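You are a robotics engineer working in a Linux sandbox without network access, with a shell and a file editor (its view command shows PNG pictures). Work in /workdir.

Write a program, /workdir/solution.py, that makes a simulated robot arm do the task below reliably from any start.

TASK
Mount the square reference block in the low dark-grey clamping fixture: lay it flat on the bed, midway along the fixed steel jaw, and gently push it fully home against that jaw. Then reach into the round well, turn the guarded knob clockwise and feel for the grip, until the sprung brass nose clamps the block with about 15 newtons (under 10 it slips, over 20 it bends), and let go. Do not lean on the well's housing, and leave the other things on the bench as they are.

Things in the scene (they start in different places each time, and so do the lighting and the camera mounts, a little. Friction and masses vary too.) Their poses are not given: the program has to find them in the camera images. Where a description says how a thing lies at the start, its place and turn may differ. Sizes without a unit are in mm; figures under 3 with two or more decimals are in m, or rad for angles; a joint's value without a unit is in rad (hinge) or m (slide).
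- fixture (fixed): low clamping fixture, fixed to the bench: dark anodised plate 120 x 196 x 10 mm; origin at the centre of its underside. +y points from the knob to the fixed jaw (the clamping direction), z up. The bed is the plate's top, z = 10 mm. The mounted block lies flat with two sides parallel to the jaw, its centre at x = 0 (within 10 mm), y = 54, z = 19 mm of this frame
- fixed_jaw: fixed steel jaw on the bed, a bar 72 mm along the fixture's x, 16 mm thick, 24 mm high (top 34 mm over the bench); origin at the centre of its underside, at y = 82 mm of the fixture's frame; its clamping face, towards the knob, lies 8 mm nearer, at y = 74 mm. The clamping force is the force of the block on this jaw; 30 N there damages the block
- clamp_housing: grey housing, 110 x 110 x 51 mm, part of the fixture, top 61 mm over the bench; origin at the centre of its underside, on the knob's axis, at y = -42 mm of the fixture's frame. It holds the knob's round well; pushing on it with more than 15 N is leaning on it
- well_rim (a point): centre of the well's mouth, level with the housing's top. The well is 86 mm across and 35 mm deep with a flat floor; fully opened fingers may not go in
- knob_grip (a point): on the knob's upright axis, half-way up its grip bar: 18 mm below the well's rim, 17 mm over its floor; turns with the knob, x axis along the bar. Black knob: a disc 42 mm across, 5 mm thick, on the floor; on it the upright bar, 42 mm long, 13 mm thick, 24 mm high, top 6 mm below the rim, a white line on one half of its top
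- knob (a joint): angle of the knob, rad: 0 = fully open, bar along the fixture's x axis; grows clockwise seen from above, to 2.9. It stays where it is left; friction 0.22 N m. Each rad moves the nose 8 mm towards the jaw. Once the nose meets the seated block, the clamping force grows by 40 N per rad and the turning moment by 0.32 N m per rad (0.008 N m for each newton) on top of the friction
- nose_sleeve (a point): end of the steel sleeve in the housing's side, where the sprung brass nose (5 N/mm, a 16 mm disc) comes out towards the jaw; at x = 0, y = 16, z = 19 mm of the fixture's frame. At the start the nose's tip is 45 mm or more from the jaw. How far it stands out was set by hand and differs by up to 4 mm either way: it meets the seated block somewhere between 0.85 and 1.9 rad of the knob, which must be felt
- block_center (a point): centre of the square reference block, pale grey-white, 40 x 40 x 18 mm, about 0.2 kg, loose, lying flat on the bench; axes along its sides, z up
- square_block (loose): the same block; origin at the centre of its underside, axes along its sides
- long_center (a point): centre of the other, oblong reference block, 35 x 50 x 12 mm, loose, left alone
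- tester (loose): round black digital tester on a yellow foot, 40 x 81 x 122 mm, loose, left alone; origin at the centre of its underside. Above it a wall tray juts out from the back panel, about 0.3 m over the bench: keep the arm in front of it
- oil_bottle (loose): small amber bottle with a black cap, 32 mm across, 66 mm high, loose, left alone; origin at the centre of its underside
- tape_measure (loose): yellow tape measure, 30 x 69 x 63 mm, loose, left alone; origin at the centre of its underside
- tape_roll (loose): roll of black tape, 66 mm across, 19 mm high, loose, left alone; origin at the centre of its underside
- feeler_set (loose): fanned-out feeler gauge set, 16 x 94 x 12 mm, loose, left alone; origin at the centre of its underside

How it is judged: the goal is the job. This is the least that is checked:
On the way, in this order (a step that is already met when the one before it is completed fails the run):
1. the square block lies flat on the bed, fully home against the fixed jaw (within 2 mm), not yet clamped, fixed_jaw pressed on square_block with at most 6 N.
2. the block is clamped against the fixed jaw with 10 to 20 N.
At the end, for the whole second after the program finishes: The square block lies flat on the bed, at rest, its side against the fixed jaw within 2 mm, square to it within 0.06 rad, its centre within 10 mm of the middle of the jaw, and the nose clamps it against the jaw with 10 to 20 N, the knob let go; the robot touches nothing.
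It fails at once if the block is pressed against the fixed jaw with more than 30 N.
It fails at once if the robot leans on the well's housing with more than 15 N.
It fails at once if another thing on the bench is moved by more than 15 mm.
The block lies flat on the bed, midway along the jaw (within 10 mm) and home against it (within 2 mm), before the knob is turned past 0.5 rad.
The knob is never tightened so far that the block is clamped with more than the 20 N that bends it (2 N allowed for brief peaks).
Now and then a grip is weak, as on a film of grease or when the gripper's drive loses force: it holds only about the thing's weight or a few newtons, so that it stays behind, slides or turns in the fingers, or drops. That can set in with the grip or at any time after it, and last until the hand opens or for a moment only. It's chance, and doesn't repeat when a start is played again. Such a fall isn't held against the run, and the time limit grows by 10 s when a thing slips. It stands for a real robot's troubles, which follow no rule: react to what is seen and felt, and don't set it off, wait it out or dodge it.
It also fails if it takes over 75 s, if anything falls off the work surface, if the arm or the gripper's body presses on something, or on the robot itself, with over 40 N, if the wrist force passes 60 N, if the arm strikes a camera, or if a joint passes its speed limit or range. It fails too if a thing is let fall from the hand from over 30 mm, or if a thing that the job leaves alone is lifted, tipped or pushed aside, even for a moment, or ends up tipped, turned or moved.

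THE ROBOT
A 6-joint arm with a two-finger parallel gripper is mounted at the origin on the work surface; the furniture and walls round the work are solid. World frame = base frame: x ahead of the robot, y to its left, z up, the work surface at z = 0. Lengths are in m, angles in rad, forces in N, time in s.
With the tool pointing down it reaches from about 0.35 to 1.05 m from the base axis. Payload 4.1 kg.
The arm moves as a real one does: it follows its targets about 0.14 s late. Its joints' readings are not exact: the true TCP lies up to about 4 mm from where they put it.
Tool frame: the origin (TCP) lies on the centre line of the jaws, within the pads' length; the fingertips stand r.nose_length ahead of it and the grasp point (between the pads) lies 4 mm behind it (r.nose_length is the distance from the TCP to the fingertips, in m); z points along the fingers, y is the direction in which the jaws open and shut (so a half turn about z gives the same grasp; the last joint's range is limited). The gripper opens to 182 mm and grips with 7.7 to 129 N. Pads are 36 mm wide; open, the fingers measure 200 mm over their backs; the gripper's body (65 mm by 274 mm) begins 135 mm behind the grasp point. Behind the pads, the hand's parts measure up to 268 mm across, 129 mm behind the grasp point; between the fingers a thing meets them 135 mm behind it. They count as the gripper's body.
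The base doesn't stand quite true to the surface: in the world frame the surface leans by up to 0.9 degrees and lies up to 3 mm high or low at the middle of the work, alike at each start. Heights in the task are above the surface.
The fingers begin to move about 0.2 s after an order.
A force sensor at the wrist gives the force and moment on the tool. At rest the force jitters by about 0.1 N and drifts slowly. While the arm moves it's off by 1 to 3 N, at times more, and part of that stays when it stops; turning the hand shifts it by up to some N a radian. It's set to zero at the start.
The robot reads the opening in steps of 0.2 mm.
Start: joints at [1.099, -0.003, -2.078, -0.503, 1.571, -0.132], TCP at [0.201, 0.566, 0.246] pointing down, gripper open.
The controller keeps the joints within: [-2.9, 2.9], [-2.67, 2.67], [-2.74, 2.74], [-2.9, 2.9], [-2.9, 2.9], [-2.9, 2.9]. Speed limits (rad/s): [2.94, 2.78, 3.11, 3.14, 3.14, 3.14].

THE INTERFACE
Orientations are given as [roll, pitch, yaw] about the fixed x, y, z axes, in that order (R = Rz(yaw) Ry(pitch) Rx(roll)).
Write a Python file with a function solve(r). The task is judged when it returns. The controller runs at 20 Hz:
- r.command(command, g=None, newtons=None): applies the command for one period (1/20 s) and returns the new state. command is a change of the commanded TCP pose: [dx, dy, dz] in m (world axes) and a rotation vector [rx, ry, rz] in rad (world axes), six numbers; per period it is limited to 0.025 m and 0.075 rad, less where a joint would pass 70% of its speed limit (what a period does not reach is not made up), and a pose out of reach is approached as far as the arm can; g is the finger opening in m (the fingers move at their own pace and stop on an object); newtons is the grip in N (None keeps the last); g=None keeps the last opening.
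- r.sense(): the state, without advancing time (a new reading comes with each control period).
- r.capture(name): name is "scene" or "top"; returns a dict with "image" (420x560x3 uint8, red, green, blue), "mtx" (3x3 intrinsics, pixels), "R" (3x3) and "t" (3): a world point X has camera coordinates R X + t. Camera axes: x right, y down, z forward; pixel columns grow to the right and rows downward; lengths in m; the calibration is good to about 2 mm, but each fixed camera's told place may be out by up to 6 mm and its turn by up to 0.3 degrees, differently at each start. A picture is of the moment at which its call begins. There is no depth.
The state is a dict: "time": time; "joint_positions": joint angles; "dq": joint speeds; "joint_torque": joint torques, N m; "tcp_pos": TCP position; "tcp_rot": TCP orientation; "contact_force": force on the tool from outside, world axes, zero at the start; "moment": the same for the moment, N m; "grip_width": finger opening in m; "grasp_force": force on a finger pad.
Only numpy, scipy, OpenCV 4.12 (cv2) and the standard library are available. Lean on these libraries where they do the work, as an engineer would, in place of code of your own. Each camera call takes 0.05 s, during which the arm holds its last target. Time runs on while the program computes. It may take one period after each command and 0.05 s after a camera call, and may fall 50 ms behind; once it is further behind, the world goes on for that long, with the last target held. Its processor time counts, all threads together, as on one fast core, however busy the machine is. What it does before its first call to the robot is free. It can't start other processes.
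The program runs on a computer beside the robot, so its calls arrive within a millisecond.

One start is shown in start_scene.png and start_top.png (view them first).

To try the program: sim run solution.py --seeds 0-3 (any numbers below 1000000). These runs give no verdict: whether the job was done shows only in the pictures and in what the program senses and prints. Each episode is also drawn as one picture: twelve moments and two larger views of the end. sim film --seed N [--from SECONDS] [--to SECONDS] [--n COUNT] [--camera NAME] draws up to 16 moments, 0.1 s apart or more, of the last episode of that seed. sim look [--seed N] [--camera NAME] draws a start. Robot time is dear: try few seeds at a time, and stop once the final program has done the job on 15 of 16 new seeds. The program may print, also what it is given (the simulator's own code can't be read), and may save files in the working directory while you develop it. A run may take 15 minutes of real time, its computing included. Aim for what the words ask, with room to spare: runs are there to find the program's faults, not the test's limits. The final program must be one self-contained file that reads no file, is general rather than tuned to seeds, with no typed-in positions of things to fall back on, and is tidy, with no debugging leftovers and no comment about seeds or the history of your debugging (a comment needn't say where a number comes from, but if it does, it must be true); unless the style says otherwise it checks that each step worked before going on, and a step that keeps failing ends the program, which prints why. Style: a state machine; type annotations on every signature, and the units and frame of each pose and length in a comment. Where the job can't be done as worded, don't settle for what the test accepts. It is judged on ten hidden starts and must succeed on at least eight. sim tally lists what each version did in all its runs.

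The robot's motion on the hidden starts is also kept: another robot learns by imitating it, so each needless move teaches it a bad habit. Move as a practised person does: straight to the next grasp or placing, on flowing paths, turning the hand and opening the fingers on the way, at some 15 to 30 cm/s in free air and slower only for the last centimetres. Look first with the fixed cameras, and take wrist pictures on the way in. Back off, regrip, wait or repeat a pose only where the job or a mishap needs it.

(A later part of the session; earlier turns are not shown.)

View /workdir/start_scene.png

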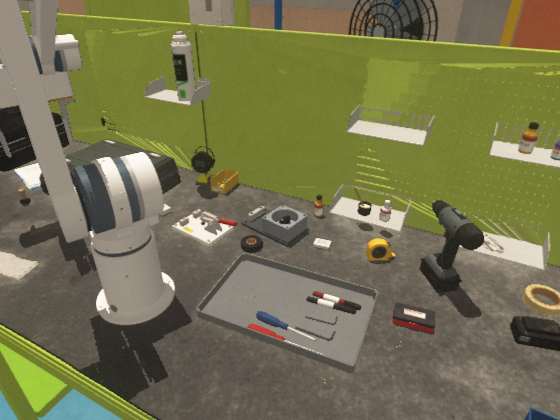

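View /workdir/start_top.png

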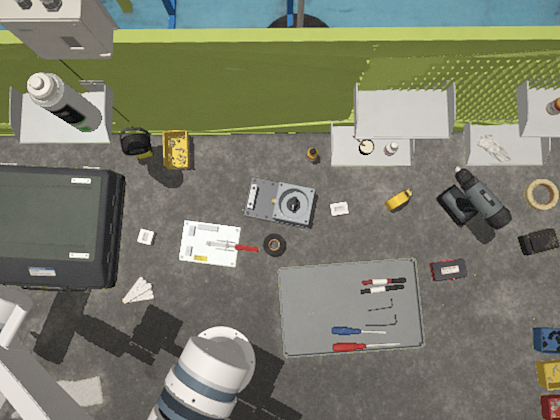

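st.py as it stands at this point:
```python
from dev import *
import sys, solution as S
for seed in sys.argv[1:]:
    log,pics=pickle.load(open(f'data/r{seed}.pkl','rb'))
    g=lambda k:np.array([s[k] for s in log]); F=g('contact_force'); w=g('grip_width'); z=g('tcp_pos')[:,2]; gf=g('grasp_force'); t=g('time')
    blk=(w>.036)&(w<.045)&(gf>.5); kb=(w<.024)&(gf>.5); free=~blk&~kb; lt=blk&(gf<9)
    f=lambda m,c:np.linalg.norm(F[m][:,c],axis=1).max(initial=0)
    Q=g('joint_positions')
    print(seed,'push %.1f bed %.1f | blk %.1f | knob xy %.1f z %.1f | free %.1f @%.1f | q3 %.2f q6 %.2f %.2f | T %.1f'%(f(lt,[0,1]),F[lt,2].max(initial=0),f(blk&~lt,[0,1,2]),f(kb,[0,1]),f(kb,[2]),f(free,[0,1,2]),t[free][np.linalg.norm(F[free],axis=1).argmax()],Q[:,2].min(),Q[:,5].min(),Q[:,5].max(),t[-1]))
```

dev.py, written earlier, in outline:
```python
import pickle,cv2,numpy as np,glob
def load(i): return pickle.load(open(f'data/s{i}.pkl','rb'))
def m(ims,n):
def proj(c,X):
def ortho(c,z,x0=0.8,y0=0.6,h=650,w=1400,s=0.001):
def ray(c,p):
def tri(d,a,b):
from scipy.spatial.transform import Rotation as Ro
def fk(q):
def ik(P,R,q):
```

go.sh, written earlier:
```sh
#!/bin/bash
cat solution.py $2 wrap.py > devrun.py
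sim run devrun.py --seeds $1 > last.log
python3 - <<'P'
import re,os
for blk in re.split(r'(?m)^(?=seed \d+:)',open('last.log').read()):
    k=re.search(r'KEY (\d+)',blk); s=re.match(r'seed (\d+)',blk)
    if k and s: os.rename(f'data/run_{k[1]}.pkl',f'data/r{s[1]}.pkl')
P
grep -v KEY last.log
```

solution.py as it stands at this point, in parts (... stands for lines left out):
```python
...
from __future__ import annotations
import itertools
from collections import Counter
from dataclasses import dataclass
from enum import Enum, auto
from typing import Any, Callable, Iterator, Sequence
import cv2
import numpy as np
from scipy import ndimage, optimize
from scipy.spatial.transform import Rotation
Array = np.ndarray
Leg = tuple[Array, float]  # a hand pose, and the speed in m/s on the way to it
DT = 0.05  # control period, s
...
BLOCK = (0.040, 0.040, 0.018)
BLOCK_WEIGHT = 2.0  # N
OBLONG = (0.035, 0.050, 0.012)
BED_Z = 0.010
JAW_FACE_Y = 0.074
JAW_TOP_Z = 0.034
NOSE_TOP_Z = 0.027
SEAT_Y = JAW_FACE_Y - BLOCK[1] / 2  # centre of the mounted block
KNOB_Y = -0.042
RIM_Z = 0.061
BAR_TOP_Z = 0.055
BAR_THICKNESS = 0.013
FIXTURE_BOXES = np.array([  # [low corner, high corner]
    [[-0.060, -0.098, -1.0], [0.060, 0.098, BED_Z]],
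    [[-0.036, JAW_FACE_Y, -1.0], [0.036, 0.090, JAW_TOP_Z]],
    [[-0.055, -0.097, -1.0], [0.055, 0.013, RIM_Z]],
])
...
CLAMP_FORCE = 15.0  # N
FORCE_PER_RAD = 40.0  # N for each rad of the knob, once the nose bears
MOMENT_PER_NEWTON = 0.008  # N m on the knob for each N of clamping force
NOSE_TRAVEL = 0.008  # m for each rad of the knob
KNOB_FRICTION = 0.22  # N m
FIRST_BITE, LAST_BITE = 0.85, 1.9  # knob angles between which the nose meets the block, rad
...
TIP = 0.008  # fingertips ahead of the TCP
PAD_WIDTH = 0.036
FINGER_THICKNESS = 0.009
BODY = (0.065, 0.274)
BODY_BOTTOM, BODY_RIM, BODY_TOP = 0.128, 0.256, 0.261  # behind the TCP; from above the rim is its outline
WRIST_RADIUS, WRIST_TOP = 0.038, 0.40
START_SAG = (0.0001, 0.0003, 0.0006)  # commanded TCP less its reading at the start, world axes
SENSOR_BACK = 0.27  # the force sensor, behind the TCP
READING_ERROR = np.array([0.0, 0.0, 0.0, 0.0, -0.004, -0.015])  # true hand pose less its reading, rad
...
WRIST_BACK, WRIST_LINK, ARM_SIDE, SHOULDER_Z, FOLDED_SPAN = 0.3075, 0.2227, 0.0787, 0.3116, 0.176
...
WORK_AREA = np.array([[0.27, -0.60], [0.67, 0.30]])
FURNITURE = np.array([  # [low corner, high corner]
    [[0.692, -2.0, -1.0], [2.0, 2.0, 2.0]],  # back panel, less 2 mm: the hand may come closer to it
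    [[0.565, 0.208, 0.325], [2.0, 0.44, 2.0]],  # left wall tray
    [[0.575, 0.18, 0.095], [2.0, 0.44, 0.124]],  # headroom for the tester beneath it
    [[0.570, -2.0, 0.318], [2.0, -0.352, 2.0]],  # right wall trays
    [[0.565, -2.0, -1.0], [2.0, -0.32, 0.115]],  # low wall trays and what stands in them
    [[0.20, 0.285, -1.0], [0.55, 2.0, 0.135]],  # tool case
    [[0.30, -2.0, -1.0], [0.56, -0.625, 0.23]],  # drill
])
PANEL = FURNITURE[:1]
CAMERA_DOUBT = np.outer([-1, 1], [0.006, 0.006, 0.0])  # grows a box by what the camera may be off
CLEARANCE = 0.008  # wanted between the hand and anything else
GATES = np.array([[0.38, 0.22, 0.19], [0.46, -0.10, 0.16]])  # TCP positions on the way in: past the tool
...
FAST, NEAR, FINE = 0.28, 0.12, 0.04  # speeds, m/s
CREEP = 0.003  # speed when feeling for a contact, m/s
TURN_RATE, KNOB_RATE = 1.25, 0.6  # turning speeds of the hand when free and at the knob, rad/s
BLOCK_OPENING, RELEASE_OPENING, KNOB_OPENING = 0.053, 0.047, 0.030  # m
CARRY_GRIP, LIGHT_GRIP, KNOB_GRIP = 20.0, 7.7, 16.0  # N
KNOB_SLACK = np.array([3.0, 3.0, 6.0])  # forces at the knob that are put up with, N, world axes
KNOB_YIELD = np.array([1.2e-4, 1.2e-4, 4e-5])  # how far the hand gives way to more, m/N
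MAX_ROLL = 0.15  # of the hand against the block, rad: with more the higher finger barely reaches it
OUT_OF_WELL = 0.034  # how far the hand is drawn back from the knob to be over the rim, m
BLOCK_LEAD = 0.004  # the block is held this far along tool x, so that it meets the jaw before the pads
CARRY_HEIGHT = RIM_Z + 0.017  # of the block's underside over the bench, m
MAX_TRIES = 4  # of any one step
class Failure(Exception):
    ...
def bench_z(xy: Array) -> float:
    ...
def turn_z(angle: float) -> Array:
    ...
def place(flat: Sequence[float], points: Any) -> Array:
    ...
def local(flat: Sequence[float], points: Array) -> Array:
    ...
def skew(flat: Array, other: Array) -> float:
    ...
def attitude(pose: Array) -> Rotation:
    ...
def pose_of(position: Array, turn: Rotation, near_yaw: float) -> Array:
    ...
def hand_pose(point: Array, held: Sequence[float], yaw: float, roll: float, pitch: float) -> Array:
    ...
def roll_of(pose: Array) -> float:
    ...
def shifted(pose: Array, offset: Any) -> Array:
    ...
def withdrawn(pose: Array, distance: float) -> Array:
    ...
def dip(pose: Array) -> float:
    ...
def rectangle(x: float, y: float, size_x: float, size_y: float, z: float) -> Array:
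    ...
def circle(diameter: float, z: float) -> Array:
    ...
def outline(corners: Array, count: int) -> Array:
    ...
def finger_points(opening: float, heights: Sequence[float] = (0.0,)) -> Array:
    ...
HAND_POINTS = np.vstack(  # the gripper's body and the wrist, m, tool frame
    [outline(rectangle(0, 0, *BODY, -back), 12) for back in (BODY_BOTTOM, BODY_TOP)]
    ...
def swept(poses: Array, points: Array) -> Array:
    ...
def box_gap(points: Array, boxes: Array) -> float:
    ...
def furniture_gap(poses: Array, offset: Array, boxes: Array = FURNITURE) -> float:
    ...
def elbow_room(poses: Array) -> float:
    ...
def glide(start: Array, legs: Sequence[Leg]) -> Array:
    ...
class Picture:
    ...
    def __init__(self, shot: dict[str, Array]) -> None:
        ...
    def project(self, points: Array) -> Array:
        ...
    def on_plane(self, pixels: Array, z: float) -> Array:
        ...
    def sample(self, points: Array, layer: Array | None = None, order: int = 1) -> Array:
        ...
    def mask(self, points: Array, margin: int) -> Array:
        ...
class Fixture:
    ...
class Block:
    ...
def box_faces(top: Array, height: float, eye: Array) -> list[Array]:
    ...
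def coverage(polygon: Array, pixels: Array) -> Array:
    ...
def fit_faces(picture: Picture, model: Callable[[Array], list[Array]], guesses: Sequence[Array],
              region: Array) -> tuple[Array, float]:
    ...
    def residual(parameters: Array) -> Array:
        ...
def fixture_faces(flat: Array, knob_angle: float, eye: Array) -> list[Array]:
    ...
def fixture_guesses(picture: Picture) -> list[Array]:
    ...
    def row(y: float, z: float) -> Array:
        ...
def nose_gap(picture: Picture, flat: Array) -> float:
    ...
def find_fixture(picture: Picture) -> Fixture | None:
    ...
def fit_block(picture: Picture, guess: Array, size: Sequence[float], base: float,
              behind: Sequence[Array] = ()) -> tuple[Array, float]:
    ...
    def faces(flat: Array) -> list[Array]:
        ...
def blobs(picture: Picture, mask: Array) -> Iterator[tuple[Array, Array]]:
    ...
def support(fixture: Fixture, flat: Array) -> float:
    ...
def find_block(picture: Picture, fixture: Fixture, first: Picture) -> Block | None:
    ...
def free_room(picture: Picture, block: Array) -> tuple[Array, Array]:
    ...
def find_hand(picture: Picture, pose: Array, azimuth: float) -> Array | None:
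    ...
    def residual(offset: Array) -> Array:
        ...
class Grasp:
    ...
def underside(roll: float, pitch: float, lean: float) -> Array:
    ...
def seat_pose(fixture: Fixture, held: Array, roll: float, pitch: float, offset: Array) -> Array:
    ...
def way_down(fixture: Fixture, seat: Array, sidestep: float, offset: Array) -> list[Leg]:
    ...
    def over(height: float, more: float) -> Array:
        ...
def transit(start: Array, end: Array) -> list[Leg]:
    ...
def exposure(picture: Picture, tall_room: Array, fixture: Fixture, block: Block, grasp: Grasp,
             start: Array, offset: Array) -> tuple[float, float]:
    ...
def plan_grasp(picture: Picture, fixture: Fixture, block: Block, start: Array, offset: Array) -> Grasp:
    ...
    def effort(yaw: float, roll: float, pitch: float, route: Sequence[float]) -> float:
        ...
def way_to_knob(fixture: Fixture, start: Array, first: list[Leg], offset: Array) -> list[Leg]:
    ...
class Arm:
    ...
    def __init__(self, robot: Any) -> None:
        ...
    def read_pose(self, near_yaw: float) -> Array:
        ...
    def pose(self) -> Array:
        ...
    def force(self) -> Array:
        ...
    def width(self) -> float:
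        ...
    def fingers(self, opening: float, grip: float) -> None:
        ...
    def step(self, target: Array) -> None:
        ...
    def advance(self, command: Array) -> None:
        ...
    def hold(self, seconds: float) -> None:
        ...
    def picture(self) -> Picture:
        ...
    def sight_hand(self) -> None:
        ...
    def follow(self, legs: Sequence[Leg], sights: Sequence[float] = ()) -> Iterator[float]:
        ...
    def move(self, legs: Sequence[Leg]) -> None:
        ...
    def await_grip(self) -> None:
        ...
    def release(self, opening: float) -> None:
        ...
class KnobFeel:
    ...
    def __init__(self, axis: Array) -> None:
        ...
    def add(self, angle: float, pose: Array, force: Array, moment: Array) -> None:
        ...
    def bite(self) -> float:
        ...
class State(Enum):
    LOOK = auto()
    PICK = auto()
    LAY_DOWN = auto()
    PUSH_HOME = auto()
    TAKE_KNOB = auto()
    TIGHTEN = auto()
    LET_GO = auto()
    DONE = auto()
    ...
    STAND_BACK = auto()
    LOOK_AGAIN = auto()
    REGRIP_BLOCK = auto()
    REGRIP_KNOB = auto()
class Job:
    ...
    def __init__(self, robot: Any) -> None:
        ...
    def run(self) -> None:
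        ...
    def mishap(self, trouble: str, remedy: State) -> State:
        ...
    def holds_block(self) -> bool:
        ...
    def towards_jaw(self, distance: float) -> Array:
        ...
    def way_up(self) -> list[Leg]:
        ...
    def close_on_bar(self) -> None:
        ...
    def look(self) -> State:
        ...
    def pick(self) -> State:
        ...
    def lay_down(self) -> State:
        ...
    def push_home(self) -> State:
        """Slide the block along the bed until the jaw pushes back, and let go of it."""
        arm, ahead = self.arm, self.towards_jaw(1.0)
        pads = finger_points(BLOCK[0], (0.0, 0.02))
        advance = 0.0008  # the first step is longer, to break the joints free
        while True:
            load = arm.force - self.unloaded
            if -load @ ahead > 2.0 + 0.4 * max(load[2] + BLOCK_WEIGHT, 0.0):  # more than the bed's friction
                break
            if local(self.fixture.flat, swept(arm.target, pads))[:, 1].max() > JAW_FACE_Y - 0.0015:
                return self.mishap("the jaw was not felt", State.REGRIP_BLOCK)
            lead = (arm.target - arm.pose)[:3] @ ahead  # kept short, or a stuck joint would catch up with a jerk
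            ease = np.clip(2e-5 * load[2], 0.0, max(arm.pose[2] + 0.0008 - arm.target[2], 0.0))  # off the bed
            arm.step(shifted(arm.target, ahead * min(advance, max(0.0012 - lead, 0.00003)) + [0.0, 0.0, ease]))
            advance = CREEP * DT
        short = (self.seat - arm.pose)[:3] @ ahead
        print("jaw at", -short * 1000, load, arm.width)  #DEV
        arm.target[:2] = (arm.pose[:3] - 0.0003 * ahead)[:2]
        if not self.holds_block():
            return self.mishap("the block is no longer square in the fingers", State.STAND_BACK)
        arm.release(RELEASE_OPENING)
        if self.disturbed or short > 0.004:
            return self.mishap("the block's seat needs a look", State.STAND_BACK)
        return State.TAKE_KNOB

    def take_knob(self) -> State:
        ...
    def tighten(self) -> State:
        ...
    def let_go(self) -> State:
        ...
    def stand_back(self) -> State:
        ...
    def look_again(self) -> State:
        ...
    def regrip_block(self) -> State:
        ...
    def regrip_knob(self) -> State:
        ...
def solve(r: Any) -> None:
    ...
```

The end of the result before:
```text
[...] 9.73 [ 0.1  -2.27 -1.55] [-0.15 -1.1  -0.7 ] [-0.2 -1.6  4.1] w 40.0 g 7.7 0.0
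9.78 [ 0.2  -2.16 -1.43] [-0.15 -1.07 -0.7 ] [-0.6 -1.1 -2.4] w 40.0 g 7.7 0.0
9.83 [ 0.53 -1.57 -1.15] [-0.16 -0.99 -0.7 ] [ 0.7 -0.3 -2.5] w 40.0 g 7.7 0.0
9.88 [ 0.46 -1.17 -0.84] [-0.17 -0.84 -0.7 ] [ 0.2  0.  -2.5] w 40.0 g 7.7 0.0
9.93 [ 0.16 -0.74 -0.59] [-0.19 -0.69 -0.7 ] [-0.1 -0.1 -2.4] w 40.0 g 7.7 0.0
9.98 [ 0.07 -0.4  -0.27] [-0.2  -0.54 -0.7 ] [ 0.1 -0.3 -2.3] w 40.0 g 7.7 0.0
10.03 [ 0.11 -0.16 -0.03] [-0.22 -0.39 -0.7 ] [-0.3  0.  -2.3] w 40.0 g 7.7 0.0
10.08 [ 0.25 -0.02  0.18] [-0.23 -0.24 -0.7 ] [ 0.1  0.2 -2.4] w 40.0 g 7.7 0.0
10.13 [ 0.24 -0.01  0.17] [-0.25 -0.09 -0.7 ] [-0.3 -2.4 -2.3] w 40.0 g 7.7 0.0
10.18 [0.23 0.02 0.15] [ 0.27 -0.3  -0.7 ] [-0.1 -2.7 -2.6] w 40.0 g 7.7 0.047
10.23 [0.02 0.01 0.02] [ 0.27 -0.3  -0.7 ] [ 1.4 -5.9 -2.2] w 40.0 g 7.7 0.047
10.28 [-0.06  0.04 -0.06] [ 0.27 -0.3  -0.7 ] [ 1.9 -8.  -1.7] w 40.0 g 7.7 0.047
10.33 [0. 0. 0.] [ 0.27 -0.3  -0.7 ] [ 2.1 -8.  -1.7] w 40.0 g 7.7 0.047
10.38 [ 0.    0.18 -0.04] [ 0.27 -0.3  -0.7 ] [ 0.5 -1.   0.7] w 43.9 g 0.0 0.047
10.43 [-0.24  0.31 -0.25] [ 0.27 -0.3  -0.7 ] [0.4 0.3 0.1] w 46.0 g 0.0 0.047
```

```bash
cd /workdir && export OMP_NUM_THREADS=1 OPENBLAS_NUM_THREADS=1 && cat > t4.py <<'E'

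_fo=Arm.follow; _ld=Job.lay_down; _st={'on':False,'done':False}
def ld(self):
    _st['on']=not _st['done']; _st['job']=self
    try: return _ld(self)
    finally: _st['on']=False
def fo(self,legs,sights=()):
    for d in _fo(self,legs,sights):
        if _st['on']:
            lim=[0.16,0.11,0.075,0.04][int(_st['job'].fixture.flat[0]*1e4)%4]
            if d<lim:
                if not _st['done']: print('EMUL drop',lim,local(_st['job'].fixture.flat,self.pose[:3]))
                _st['done']=True
        yield d
        if _st['on'] and _st['done']: self.opening=0.047
Arm.follow=fo; Job.lay_down=ld
E
./go.sh 1,2,5,7,9,10 t4.py | grep -v -e drawn -e printed -e sight -e pick.err; python3 st.py 1 2 5 7 9 10
```

```text
seed 1: ran (26.01 s, 0.66 s of it while the program computed)
  peaks (forces smoothed over 0.04 s; joint_speed as a share of its limit): {'wrist_N': 14.45, 'joint_speed': 0.36}
    LOOK 0.0
    Fixture(flat=array([ 0.5456, -0.1209,  0.2668]), knob=0.16253446384792103, gap=0.051675004898334605) Block(flat=array([ 0.3905, -0.3737,  1.279 ]), base=0.0) 1.279030334737894 0.08 0.0
    PICK 0.05
    LAY_DOWN 5.58
    EMUL drop 0.04 [-0.0001  0.0415  0.0752]
    7.9 s: the block slipped out of the fingers
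    STAND_BACK 7.93
    LOOK_AGAIN 9.93
    again Block(flat=array([ 0.5364, -0.0772,  1.806 ]), base=np.float64(0.01)) 0.002598604820937342 -0.009442198609444195 -0.03159571457024812
    PICK 9.98
    LAY_DOWN 12.81
    bed at [ 1.0994 -2.665   0.3555  1.6199 -0.3447  0.0956] [-0.7368 -0.0334  1.4224] 0.039963
    PUSH_HOME 15.36
    jaw at -0.3559413007708472 [ 1.188  -5.5856  5.4409] 0.039963
    TAKE_KNOB 16.56
    knob [ 0.5565 -0.1614  0.0481 -0.     -0.13    0.1043] [ 0.6089 -1.4019  0.8385  0.2197 -2.6903 -2.4493] [-5.2696  6.3132  0.9942] 0.013167
    TIGHTEN 19.76
    bite 1.6150000000000007 gap says 1.6219100761397467
    Clamped with about 14.5 N, by feel
    LET_GO 23.56
seed 2: ran (24.72 s, 0.57 s of it while the program computed)
  peaks (forces smoothed over 0.04 s; joint_speed as a share of its limit): {'wrist_N': 20.93, 'joint_speed': 0.36}
    LOOK 0.0
    Fixture(flat=array([ 0.5432, -0.0905, -0.2426]), knob=0.14587191147831036, gap=0.05033582895899296) Block(flat=array([ 0.4443, -0.2452,  2.9248]), base=0.0) 1.3540419003662336 0.09 0.0
    PICK 0.05
    LAY_DOWN 5.08
    EMUL drop 0.04 [-0.0038  0.0426  0.0777]
    7.0 s: the block slipped out of the fingers
    STAND_BACK 7.03
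    LOOK_AGAIN 9.03
    again Block(flat=array([ 0.549 , -0.042 ,  1.3314]), base=np.float64(0.01)) -0.006006787767664637 -0.005534195943118124 0.003219447901031902
    PICK 9.08
    LAY_DOWN 11.82
    bed at [-0.1118 -3.1734  0.2011 -0.0298 -1.0909  0.2458] [-0.3263  0.2108 -0.4042] 0.040194
    PUSH_HOME 14.57
    jaw at 0.3627752436930902 [-1.4914 -4.6647 -0.6346] 0.040194
    TAKE_KNOB 15.97
    knob [ 0.5331 -0.1313  0.0482 -0.     -0.     -0.3885] [-1.0008  0.0343 -0.4306  2.344   0.0628 -2.3395] [ 0.5053  4.8747 -0.8615] 0.013167
    TIGHTEN 19.07
    bite 1.4800000000000006 gap says 1.4378505313524301
    Clamped with about 14.5 N, by feel
    LET_GO 22.27
seed 5: ran (22.36 s, 0.61 s of it while the program computed)
  peaks (forces smoothed over 0.04 s; joint_speed as a share of its limit): {'wrist_N': 22.42, 'joint_speed': 0.53}
    LOOK 0.0
    Fixture(flat=array([ 0.5444, -0.125 , -0.13  ]), knob=0.18312662654386724, gap=0.04601169185911237) Block(flat=array([0.5166, 0.0346, 2.3452]), base=0.0) 0.7743693825923694 0.05 0.0
    PICK 0.05
    LAY_DOWN 4.23
    EMUL drop 0.04 [-0.0115  0.0412  0.0747]
    5.9 s: the block slipped out of the fingers
    STAND_BACK 5.93
    LOOK_AGAIN 7.93
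    again Block(flat=array([ 0.5489, -0.0755,  2.9506]), base=np.float64(0.01)) -0.001921919311965261 -0.0043060487516297374 -0.06104459652205563
    PICK 7.98
    LAY_DOWN 10.76
    bed at [ 0.9531 -2.3277  0.1859  0.7417 -2.063  -0.1734] [-0.4743 -0.0008  0.3962] 0.040194
    PUSH_HOME 13.61
    jaw at -0.5920805877042263 [ 0.475 -3.501 -0.285] 0.040194
    TAKE_KNOB 14.41
    knob [ 0.539  -0.1667  0.048  -0.     -0.     -0.3131] [-0.7032  0.0051 -0.1729  0.8724 -0.3477 -1.8185] [ 3.4313 12.4167  3.6731] 0.013167
    TIGHTEN 17.56
    bite 1.0000000000000002 gap says 0.9345881089329137
    Clamped with about 14.5 N, by feel
    LET_GO 19.91
seed 7: ran (18.87 s, 1.02 s of it while the program computed)
  peaks (forces smoothed over 0.04 s; joint_speed as a share of its limit): {'wrist_N': 4.17, 'joint_speed': 0.3}
    LOOK 0.0
    Fixture(flat=array([ 0.5529, -0.1024, -0.1608]), knob=0.09630360469923838, gap=0.050387279386275234) Block(flat=array([ 0.3777, -0.3248,  2.1695]), base=0.0) 0.5986584028314108 0.12 0.0
    PICK 0.05
    LAY_DOWN 5.41
    6.2 s: the block slipped out of the fingers
    STAND_BACK 6.16
    LOOK_AGAIN 7.46
    again Block(flat=array([ 0.3737, -0.3153,  2.0552]), base=0.0) -0.1428477558023406 -0.2928391836449683 0.6451954628102952
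    PICK 7.51
    LAY_DOWN 10.38
    EMUL drop 0.11 [-0.0498 -0.0402  0.0934]
    12.2 s: the block slipped out of the fingers
    STAND_BACK 12.18
    LOOK_AGAIN 13.62
    13.7 s: the block is not to be seen lying flat
    STAND_BACK 13.68
    LOOK_AGAIN 14.58
    14.6 s: the block is not to be seen lying flat
    STAND_BACK 14.63
    LOOK_AGAIN 17.26
    17.3 s: the block is not to be seen lying flat
    Stopped: STAND_BACK was tried 4 times; last trouble: the block is not to be seen lying flat
seed 9: ran (21.72 s, 0.62 s of it while the program computed)
  peaks (forces smoothed over 0.04 s; joint_speed as a share of its limit): {'wrist_N': 22.19, 'joint_speed': 0.57}
    LOOK 0.0
    Fixture(flat=array([ 0.505 , -0.1431,  0.1643]), knob=0.2141354009328168, gap=0.04605697734917748) Block(flat=array([0.4702, 0.204 , 1.9892]), base=0.0) 0.4183724323774429 0.0 0.0
    PICK 0.05
    LAY_DOWN 3.77
    EMUL drop 0.11 [0.0014 0.1315 0.0917]
    5.6 s: the block slipped out of the fingers
    STAND_BACK 5.62
    LOOK_AGAIN 6.97
    again Block(flat=array([ 0.5096, -0.0927,  1.5372]), base=np.float64(0.01)) 0.012764947950068606 -0.005048310928382663 -0.19789291720419433
    PICK 7.03
    LAY_DOWN 9.78
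    bed at [ 0.6641 -1.5032  0.3155  1.5363 -0.2439  0.4842] [ 0.0086  0.192  -0.0364] 0.042273
    PUSH_HOME 12.43
    jaw at 1.4752416550066516 [ 0.1663 -2.1547 -1.9152] 0.040656
    TAKE_KNOB 14.07
    knob [ 0.5118 -0.1845  0.0481 -0.     -0.     -0.0499] [-1.0306  0.3521 -0.508   2.2374 -0.0014 -1.8359] [ 1.3997 14.9146  2.9822] 0.013629
    TIGHTEN 17.23
    bite 0.9050000000000001 gap says 0.9712575695800014
    Clamped with about 14.4 N, by feel
    LET_GO 19.27
seed 10: ran (23.38 s, 0.48 s of it while the program computed)
  peaks (forces smoothed over 0.04 s; joint_speed as a share of its limit): {'wrist_N': 23.81, 'joint_speed': 0.37}
    LOOK 0.0
    Fixture(flat=array([ 0.5256, -0.1749, -0.2122]), knob=0.13148892077881535, gap=0.04728685219061232) Block(flat=array([ 0.396 , -0.2072,  0.6562]), base=0.0) 0.656159385198011 0.0 0.0
    PICK 0.05
    LAY_DOWN 4.83
    EMUL drop 0.04 [-0.0059  0.0366  0.0768]
    6.6 s: the block slipped out of the fingers
    STAND_BACK 6.58
    LOOK_AGAIN 8.57
    again Block(flat=array([ 0.5491, -0.1319,  1.3417]), base=np.float64(0.01)) 0.013979816974319909 -0.00698495508440234 -0.016892774319505754
    PICK 8.62
    LAY_DOWN 11.38
    bed at [-0.4225 -2.3249 -0.1062  0.6385 -0.3475  0.7138] [ 0.0537 -0.1466 -0.7742] 0.040425
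    PUSH_HOME 14.13
    jaw at -0.29205752125407264 [-0.9736 -4.7621 -2.6857] 0.040425
    TAKE_KNOB 15.23
    knob [ 0.5167 -0.2159  0.0478 -0.     -0.     -0.3437] [-1.0063 -0.842  -0.0401 -0.8879  0.058  -2.2551] [ 1.0239 -1.8772 -1.7855] 0.013167
    TIGHTEN 18.38
    bite 1.1050000000000004 gap says 1.0423454446053555
    Clamped with about 14.5 N, by feel
    LET_GO 20.93
6 run
1 push 6.8 bed 14.1 | blk 4.6 | knob xy 12.7 z 6.1 | free 3.3 @0.7 | q3 -2.59 q6 -2.24 1.26 | T 24.6
2 push 6.4 bed 3.3 | blk 5.3 | knob xy 19.4 z 18.6 | free 3.1 @22.5 | q3 -2.67 q6 -2.13 1.69 | T 23.3
5 push 5.0 bed 13.2 | blk 4.9 | knob xy 22.1 z 15.7 | free 3.2 @0.7 | q3 -2.59 q6 -1.75 1.06 | T 21.0
7 push 0.0 bed 0.0 | blk 4.6 | knob xy 0.0 z 0.0 | free 4.4 @8.4 | q3 -2.67 q6 -2.34 -0.13 | T 17.3
9 push 2.8 bed 6.1 | blk 6.5 | knob xy 21.2 z 8.6 | free 3.7 @0.7 | q3 -2.63 q6 -2.10 0.60 | T 20.3
10 push 5.2 bed 1.4 | blk 5.3 | knob xy 22.5 z 16.1 | free 4.0 @7.5 | q3 -2.67 q6 -1.77 1.14 | T 22.0
```

```bash
cd /workdir && export OMP_NUM_THREADS=1 OPENBLAS_NUM_THREADS=1 && cat > /tmp/a.py <<'E'
import sys; sys.path.insert(0,'/workdir')
from dev import *
import solution as S
log,pics=pickle.load(open(f'data/r{sys.argv[1]}.pkl','rb'))
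first=S.Picture(pics[0]['top']); fx=S.find_fixture(first)
o=[]
for P in pics[-5:-2]:
    pic=S.Picture(P['top']); p=pic.project(S.place(fx.flat,[0,0.0,.03])).astype(int); k=6; r=50
    o.append(cv2.resize(P['top']['image'][p[1]-r:p[1]+r,p[0]-r:p[0]+r,::-1],None,fx=k,fy=k,interpolation=cv2.INTER_CUBIC))
cv2.imwrite('pics/z.png',np.hstack(o))
E
python3 /tmp/a.py 7
```

View /workdir/pics/z.png

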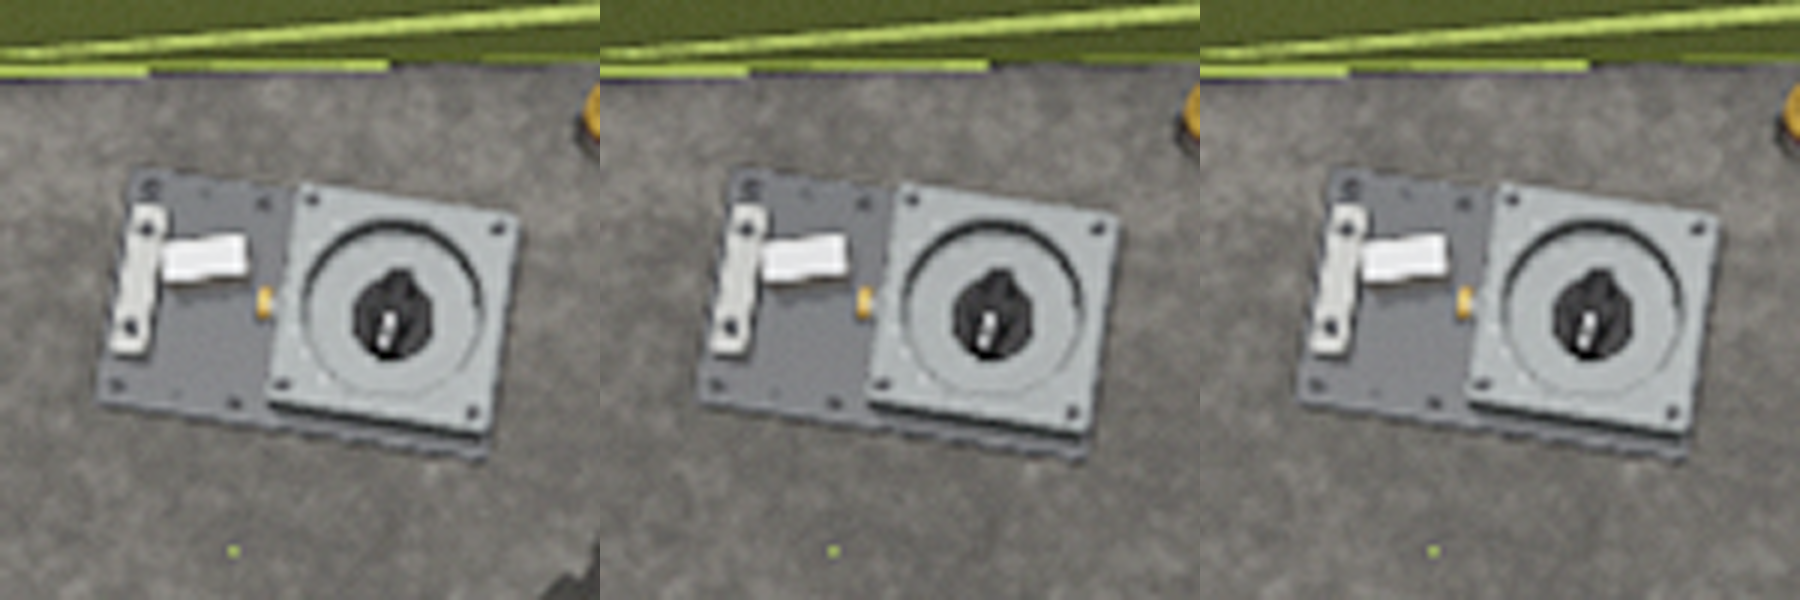

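```bash
cd /workdir && export OMP_NUM_THREADS=1 OPENBLAS_NUM_THREADS=1 && sed -i 's/if self.disturbed or short > 0.004:/if self.disturbed or short > 0.0022:/' solution.py && cat > t5.py <<'E'

_ti=Job.tighten; _stp=Arm.step; _st={'on':False,'done':False}
def ti(self):
    _st['on']=not _st['done']; _st['job']=self
    try: return _ti(self)
    finally: _st['on']=False
def stp(self,target):
    if _st['on']:
        j=_st['job']; a=j.fixture.flat[2]-self.pose[5]; b=(j.fixture.gap-.04)/.008+j.fixture.knob
        if a>b+[-.3,0.0,0.2][int(j.fixture.flat[0]*1e4)%3]:
            if not _st['done']: print('EMUL weak',a,b)
            _st['done']=True; self.opening=0.021
    _stp(self,target)
Arm.step=stp; Job.tighten=ti
E
./go.sh 11,13,14,8 t5.py | grep -v -e drawn -e printed -e sight -e pick.err; python3 st.py 11 13 14 8
```

```text
seed 11: ran (19.45 s, 0.4 s of it while the program computed)
  peaks (forces smoothed over 0.04 s; joint_speed as a share of its limit): {'wrist_N': 45.24, 'joint_speed': 0.46}
    LOOK 0.0
    Fixture(flat=array([ 0.484 , -0.0691, -0.2768]), knob=0.049351515908936605, gap=0.05292419658099872) Block(flat=array([0.3919, 0.1886, 2.6763]), base=0.0) 2.6763206430892037 0.0 0.0
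    PICK 0.05
    LAY_DOWN 3.75
    6.8 s: the block has slid or turned in the fingers; pressing it flat
    bed at [ 0.2465 -3.0345  1.5385  0.1197 -3.1943  0.4564] [-0.8812  0.8181 16.0087] 0.039963
    PUSH_HOME 7.25
    jaw at 1.727881977614088 [ 0.1961 -7.6625 10.0465] 0.039963
    TAKE_KNOB 9.65
    knob [ 0.4725 -0.1095  0.0486 -0.     -0.     -0.3262] [ 0.3811  0.2969  0.4052  1.7363 -2.0757 -1.5322] [ 3.225  12.5168  3.3167] 0.013167
    TIGHTEN 12.7
    EMUL weak 1.370528416027798 1.6648760885337766
    15.3 s: the grip on the knob is not firm
    REGRIP_KNOB 15.35
    TIGHTEN 16.05
    bite 1.5200000000000007 gap says 1.6648760885337766
    Clamped with about 14.4 N, by feel
    LET_GO 17.0
seed 13: ran (18.26 s, 0.31 s of it while the program computed)
  peaks (forces smoothed over 0.04 s; joint_speed as a share of its limit): {'wrist_N': 24.19, 'joint_speed': 0.36}
    LOOK 0.0
    Fixture(flat=array([ 0.5017, -0.0333, -0.1435]), knob=0.09546656312570123, gap=0.047597990840254636) Block(flat=array([ 0.5326, -0.2043,  1.4515]), base=0.0) 1.4515385358776935 0.0 0.0
    PICK 0.05
    LAY_DOWN 4.96
    bed at [-0.2993 -2.003   0.165   1.7804 -0.2008  1.067 ] [-0.4992 -0.1885  0.0435] 0.039963
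    PUSH_HOME 8.26
    jaw at -0.1463560496980705 [ 1.2576 -5.1093  2.8337] 0.039963
    TAKE_KNOB 9.56
    knob [ 0.4957 -0.0748  0.0487 -0.     -0.     -0.239 ] [ 0.2162 -0.4987  0.4628 -0.0456 -1.4463 -1.6856] [ 0.8976  0.9586 -0.9764] 0.013167
    TIGHTEN 12.61
    EMUL weak 0.7533347389112881 1.0452154181575306
    14.2 s: the grip on the knob is not firm
    REGRIP_KNOB 14.16
    TIGHTEN 14.86
    bite 0.9050000000000001 gap says 1.0452154181575306
    Clamped with about 14.5 N, by feel
    LET_GO 15.81
seed 14: ran (19.05 s, 0.3 s of it while the program computed)
  peaks (forces smoothed over 0.04 s; joint_speed as a share of its limit): {'wrist_N': 17.05, 'joint_speed': 0.49}
    LOOK 0.0
    Fixture(flat=array([ 0.4769, -0.2075,  0.2251]), knob=0.09547910095453671, gap=0.05049253409872159) Block(flat=array([0.5286, 0.0561, 2.5663]), base=0.0) 0.995467701101898 0.0 0.0
    PICK 0.05
    LAY_DOWN 4.15
    bed at [ 0.9795 -3.0285  0.6511 -0.1611 -0.0527  0.6327] [-0.9316  0.1913  4.8529] 0.039963
    PUSH_HOME 7.4
    jaw at -0.6593907651573906 [ 0.2377 -5.0606 -1.3098] 0.039963
    TAKE_KNOB 8.65
    knob [ 0.4862 -0.2484  0.0478 -0.     -0.05    0.1296] [ 1.0037  0.1685  0.8111  3.087  -5.7166 -2.4945] [2.5381 4.1922 6.3705] 0.014322
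    TIGHTEN 11.75
    EMUL weak 1.6085870374034112 1.4070458632947358
    14.8 s: the grip on the knob is not firm
    REGRIP_KNOB 14.85
    TIGHTEN 15.55
    bite 1.7550000000000008 gap says 1.4070458632947358
    Clamped with about 14.5 N, by feel
    LET_GO 16.6
seed 8: ran (17.78 s, 0.28 s of it while the program computed)
  peaks (forces smoothed over 0.04 s; joint_speed as a share of its limit): {'wrist_N': 19.72, 'joint_speed': 0.38}
    LOOK 0.0
    Fixture(flat=array([ 0.5626, -0.1002,  0.1763]), knob=0.07638157596652739, gap=0.04811050257327047) Block(flat=array([0.4742, 0.1818, 1.184 ]), base=0.0) 1.1840378437905743 0.08 0.0
    PICK 0.05
    LAY_DOWN 3.73
    bed at [-0.4433 -2.6893  0.1742  1.2266  1.5101  0.0605] [0.014  0.4108 0.6402] 0.040425
    PUSH_HOME 7.03
    jaw at -0.8282578011347296 [ 0.3739 -6.8761  5.16  ] 0.040425
    TAKE_KNOB 7.83
    knob [ 0.5697 -0.1415  0.0481 -0.     -0.19    0.0999] [-0.0089 -0.2732  0.1719  4.0071 -2.3066 -2.7579] [-11.8361  14.0636   3.2943] 0.013167
    TIGHTEN 11.03
    EMUL weak 1.1058650379512103 1.0901943976253363
    13.6 s: the grip on the knob is not firm
    REGRIP_KNOB 13.58
    TIGHTEN 14.23
    bite 1.2300000000000004 gap says 1.0901943976253363
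    Clamped with about 14.5 N, by feel
    LET_GO 15.33
4 run
11 push 8.6 bed 16.4 | blk 5.1 | knob xy 34.2 z 34.1 | free 2.7 @2.2 | q3 -2.65 q6 -2.43 1.78 | T 18.1
13 push 7.7 bed 11.1 | blk 4.3 | knob xy 23.5 z 10.4 | free 2.9 @0.7 | q3 -2.54 q6 -1.98 1.09 | T 16.9
14 push 5.1 bed 12.0 | blk 4.3 | knob xy 18.5 z 13.2 | free 3.9 @0.7 | q3 -2.52 q6 -2.32 1.25 | T 17.6
8 push 6.9 bed 5.7 | blk 4.2 | knob xy 19.9 z 10.2 | free 3.7 @0.6 | q3 -2.55 q6 -2.02 1.01 | T 16.4
```

```bash
cd /workdir && export OMP_NUM_THREADS=1 OPENBLAS_NUM_THREADS=1 && cat > kw.py <<'E'
from dev import *
import sys, solution as S
for seed,t0,t1 in zip(*[iter(sys.argv[1:])]*3):
    log,pics=pickle.load(open(f'data/r{seed}.pkl','rb')); fx=S.find_fixture(S.Picture(pics[0]['top']))
    print(seed)
    for s in log:
        if float(t0)<s['time']<float(t1):
            R=Ro.from_euler('xyz',s['tcp_rot']); p=S.pose_of(s['tcp_pos'],R,-1)+S.READING_ERROR
            print('%.2f a %.3f M %.3f'%(s['time'],fx.flat[2]-p[5],R.apply([0,0,-1])@s['moment']),np.round(s['contact_force'],1),'w %.1f g %.1f'%(s['grip_width']*1e3,s['grasp_force']),s['g'],s['n'])
E
python3 kw.py 11 14.8 17.1 14 14.2 16.7
```

```text
11
14.85 a 1.220 M 0.237 [ 9.2  7.  -3.3] w 12.9 g 16.0 0.0 16.0
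14.90 a 1.250 M 0.247 [ 9.9  7.1 -3.4] w 12.9 g 16.0 0.0 16.0
14.95 a 1.280 M 0.237 [10.6  6.4 -3.8] w 12.9 g 16.0 0.0 16.0
15.00 a 1.310 M 0.218 [10.5  6.3 -4.5] w 12.9 g 16.0 0.0 16.0
15.05 a 1.340 M 0.226 [11.   6.1 -4.7] w 12.9 g 16.0 0.0 16.0
15.10 a 1.371 M 0.233 [11.6  6.6 -4.6] w 12.9 g 16.0 0.0 16.0
15.15 a 1.401 M 0.236 [11.6  6.2 -4.9] w 12.9 g 16.0 0.021 16.0
15.20 a 1.431 M 0.240 [11.9  6.1 -5.7] w 12.9 g 16.0 0.021 16.0
15.25 a 1.461 M 0.219 [12.6  6.2 -6.2] w 12.9 g 16.0 0.021 16.0
15.30 a 1.491 M 0.241 [13.   5.7 -6. ] w 12.9 g 16.0 0.021 16.0
15.35 a 1.521 M -0.004 [-0.5  0.   0.4] w 17.3 g 0.0 0.021 16.0
15.40 a 1.551 M -0.008 [ 0.2 -0.2  0.4] w 19.6 g 0.0 0.03 16.0
15.45 a 1.559 M -0.006 [ 0.3 -0.3  0.8] w 20.6 g 0.0 0.03 16.0
15.50 a 1.550 M 0.016 [-0.3  0.3  0. ] w 20.8 g 0.0 0.03 16.0
15.55 a 1.539 M 0.011 [-0.4  0.7 -0.3] w 21.0 g 0.0 0.03 16.0
15.60 a 1.533 M 0.002 [-0.3 -0.1  0. ] w 25.6 g 0.0 0.03 16.0
15.65 a 1.527 M -0.006 [0.5 0.4 0.6] w 28.4 g 0.0 0.03 16.0
15.70 a 1.524 M 0.008 [0.3 0.2 0.7] w 29.6 g 0.0 0.0 7.7
15.75 a 1.521 M -0.011 [ 0.4 -0.2  0.4] w 29.8 g 0.0 0.0 7.7
15.80 a 1.520 M -0.002 [0.2 0.4 0.5] w 30.0 g 0.0 0.0 7.7
15.85 a 1.519 M -0.001 [0.1 0.2 0.4] w 30.0 g 0.0 0.0 7.7
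15.90 a 1.519 M 0.004 [-0.  -0.2  0.2] w 24.5 g 0.0 0.0 7.7
15.95 a 1.519 M 0.275 [-20.5   5.2  12.6] w 15.9 g 9.7 0.0 7.7
16.00 a 1.519 M 0.163 [-16.    7.1  13. ] w 15.5 g 8.1 0.0 7.7
16.05 a 1.519 M 0.159 [-14.    6.6  11.8] w 15.5 g 7.7 0.0 7.7
16.10 a 1.519 M 0.121 [-31.9  12.4  30.6] w 14.6 g 16.7 0.0 16.0
16.15 a 1.519 M 0.120 [-30.9  11.6  30.2] w 14.6 g 16.3 0.0 16.0
16.20 a 1.522 M 0.231 [-29.4  10.9  28.8] w 14.8 g 16.1 0.0 16.0
16.25 a 1.535 M 0.224 [-30.2  10.9  28.9] w 14.6 g 16.2 0.0 16.0
16.30 a 1.554 M 0.221 [-29.7  10.1  29.5] w 14.6 g 16.2 0.0 16.0
16.35 a 1.580 M 0.189 [-29.8   9.5  34.1] w 13.9 g 16.2 0.0 16.0
16.40 a 1.608 M 0.179 [-20.2   4.8  19.5] w 12.9 g 16.1 0.0 16.0
16.45 a 1.637 M 0.221 [ -1.8  -2.6 -11. ] w 12.9 g 16.0 0.0 16.0
16.50 a 1.667 M 0.247 [  5.3  -6.1 -21.7] w 12.9 g 16.0 0.0 16.0
16.55 a 1.696 M 0.247 [  7.4  -6.8 -22.8] w 12.9 g 16.0 0.0 16.0
16.60 a 1.726 M 0.223 [  8.5  -7.  -23.1] w 12.9 g 16.0 0.0 16.0
16.65 a 1.757 M 0.254 [  9.8  -7.6 -24.4] w 12.9 g 16.0 0.0 16.0
16.70 a 1.787 M 0.237 [ 10.9  -7.9 -24.3] w 12.9 g 16.0 0.0 16.0
16.75 a 1.814 M 0.256 [ 12.2  -8.8 -25.5] w 12.9 g 16.0 0.0 16.0
16.80 a 1.836 M 0.259 [ 13.2  -9.4 -26. ] w 12.9 g 16.0 0.0 16.0
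16.85 a 1.853 M 0.262 [ 13.5  -9.  -20.4] w 12.9 g 16.0 0.0 16.0
16.90 a 1.866 M 0.242 [12.8 -8.3 -3.4] w 12.9 g 16.0 0.0 16.0
16.95 a 1.874 M 0.265 [ 6.3 -6.1  7.3] w 12.9 g 16.0 0.0 16.0
17.00 a 1.880 M 0.249 [-2.2 -2.7 13.5] w 12.9 g 16.0 0.0 16.0
17.05 a 1.884 M 0.255 [-4.9 -1.8 18.4] w 12.9 g 16.0 0.03 16.0
14
14.25 a 1.409 M 0.249 [ 0.2 -0.6  3. ] w 13.2 g 16.2 0.0 16.0
14.30 a 1.438 M 0.252 [-0.4 -0.8  2.9] w 13.2 g 16.1 0.0 16.0
14.35 a 1.466 M 0.225 [-1.1 -0.6  3.3] w 13.2 g 16.1 0.0 16.0
14.40 a 1.495 M 0.243 [-1.5 -0.7  3.3] w 13.2 g 16.1 0.0 16.0
14.45 a 1.523 M 0.254 [-2.3 -0.4  3.9] w 13.2 g 16.1 0.0 16.0
14.50 a 1.552 M 0.254 [-1.1 -1.7  6.7] w 13.2 g 16.1 0.0 16.0
14.55 a 1.580 M 0.291 [-0.3 -0.7  6.8] w 13.2 g 16.1 0.0 16.0
14.60 a 1.609 M 0.288 [-0.6 -0.9  7. ] w 13.2 g 16.1 0.0 16.0
14.65 a 1.637 M 0.263 [-0.9 -1.1  7.6] w 13.4 g 16.1 0.021 16.0
14.70 a 1.666 M 0.290 [-1.4 -1.1  7.8] w 13.4 g 16.1 0.021 16.0
14.75 a 1.694 M 0.286 [-1.8 -0.9  7.6] w 13.4 g 16.1 0.021 16.0
14.80 a 1.722 M 0.323 [-2.3 -0.7  7. ] w 13.4 g 16.1 0.021 16.0
14.85 a 1.752 M 0.006 [0.7 0.1 0.3] w 17.6 g 0.0 0.021 16.0
14.90 a 1.778 M -0.026 [ 0.   0.2 -0. ] w 19.9 g 0.0 0.03 16.0
14.95 a 1.785 M 0.004 [0.1 0.4 0.7] w 20.6 g 0.0 0.03 16.0
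15.00 a 1.777 M 0.002 [ 0.1  0.4 -0.1] w 20.8 g 0.0 0.03 16.0
15.05 a 1.767 M -0.003 [-0.2 -0.4  0.3] w 21.0 g 0.0 0.03 16.0
15.10 a 1.761 M 0.008 [-0.1 -0.3 -0.2] w 25.6 g 0.0 0.03 16.0
15.15 a 1.757 M 0.008 [ 0.4 -0.1  0.1] w 28.4 g 0.0 0.03 16.0
15.20 a 1.755 M 0.004 [-0.3  0.3 -0.1] w 29.6 g 0.0 0.0 7.7
15.25 a 1.754 M 0.005 [ 0.2  0.  -0. ] w 29.8 g 0.0 0.0 7.7
15.30 a 1.754 M 0.003 [ 0.2 -0.   0.1] w 30.0 g 0.0 0.0 7.7
15.35 a 1.753 M 0.008 [-0.1 -0.5  0.1] w 30.0 g 0.0 0.0 7.7
15.40 a 1.752 M -0.005 [-0.3  0.2 -0.2] w 24.5 g 0.0 0.0 7.7
15.45 a 1.751 M 0.065 [-0.9  2.3  1.9] w 14.6 g 2.5 0.0 7.7
15.50 a 1.750 M 0.205 [-8.9  1.8  4.4] w 14.1 g 7.9 0.0 7.7
15.55 a 1.750 M 0.195 [-9.2  1.7  4.2] w 14.1 g 7.7 0.0 7.7
15.60 a 1.750 M 0.226 [-12.    3.5   6.7] w 13.4 g 15.9 0.0 16.0
15.65 a 1.750 M 0.214 [-12.1   3.9   6.7] w 13.4 g 15.9 0.0 16.0
15.70 a 1.752 M 0.252 [-11.7   3.4   6.6] w 13.4 g 16.0 0.0 16.0
15.75 a 1.765 M 0.341 [-12.1   3.2   5.9] w 13.6 g 15.9 0.0 16.0
15.80 a 1.784 M 0.327 [-12.2   3.3   6.2] w 13.6 g 15.9 0.0 16.0
15.85 a 1.808 M 0.331 [-12.6   3.3   6.1] w 13.6 g 16.0 0.0 16.0
15.90 a 1.834 M 0.352 [-13.1   3.3   5.9] w 13.6 g 15.9 0.0 16.0
15.95 a 1.862 M 0.349 [-13.5   2.8   6.2] w 13.6 g 15.9 0.0 16.0
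16.00 a 1.890 M 0.361 [-14.4   2.8   6.1] w 13.6 g 15.9 0.0 16.0
16.05 a 1.919 M 0.371 [-14.2   1.9   1.2] w 13.6 g 15.8 0.0 16.0
16.10 a 1.947 M 0.370 [-13.8   1.6  -4.6] w 13.6 g 15.7 0.0 16.0
16.15 a 1.976 M 0.384 [-14.3   1.6  -4.8] w 13.6 g 15.7 0.0 16.0
16.20 a 2.004 M 0.393 [-14.3   1.6  -4.9] w 13.6 g 15.7 0.0 16.0
16.25 a 2.032 M 0.402 [-15.4   1.2  -4.5] w 13.6 g 15.7 0.0 16.0
16.30 a 2.056 M 0.405 [-15.6   1.3  -5. ] w 13.6 g 15.6 0.0 16.0
16.35 a 2.076 M 0.406 [-15.6   1.   -4.7] w 13.6 g 15.6 0.0 16.0
16.40 a 2.091 M 0.423 [-16.1   1.   -4.7] w 13.9 g 15.6 0.0 16.0
16.45 a 2.102 M 0.426 [-16.1   0.9  -5.4] w 13.9 g 15.6 0.0 16.0
16.50 a 2.109 M 0.403 [-12.4  -2.2  -4. ] w 13.6 g 15.6 0.0 16.0
16.55 a 2.114 M 0.422 [ -9.2  -4.2 -11.4] w 13.6 g 15.5 0.0 16.0
16.60 a 2.118 M 0.414 [ -7.9  -4.4 -13.2] w 13.6 g 15.5 0.0 16.0
16.65 a 2.120 M 0.430 [ -8.1  -4.1 -12. ] w 13.6 g 15.5 0.03 16.0
```

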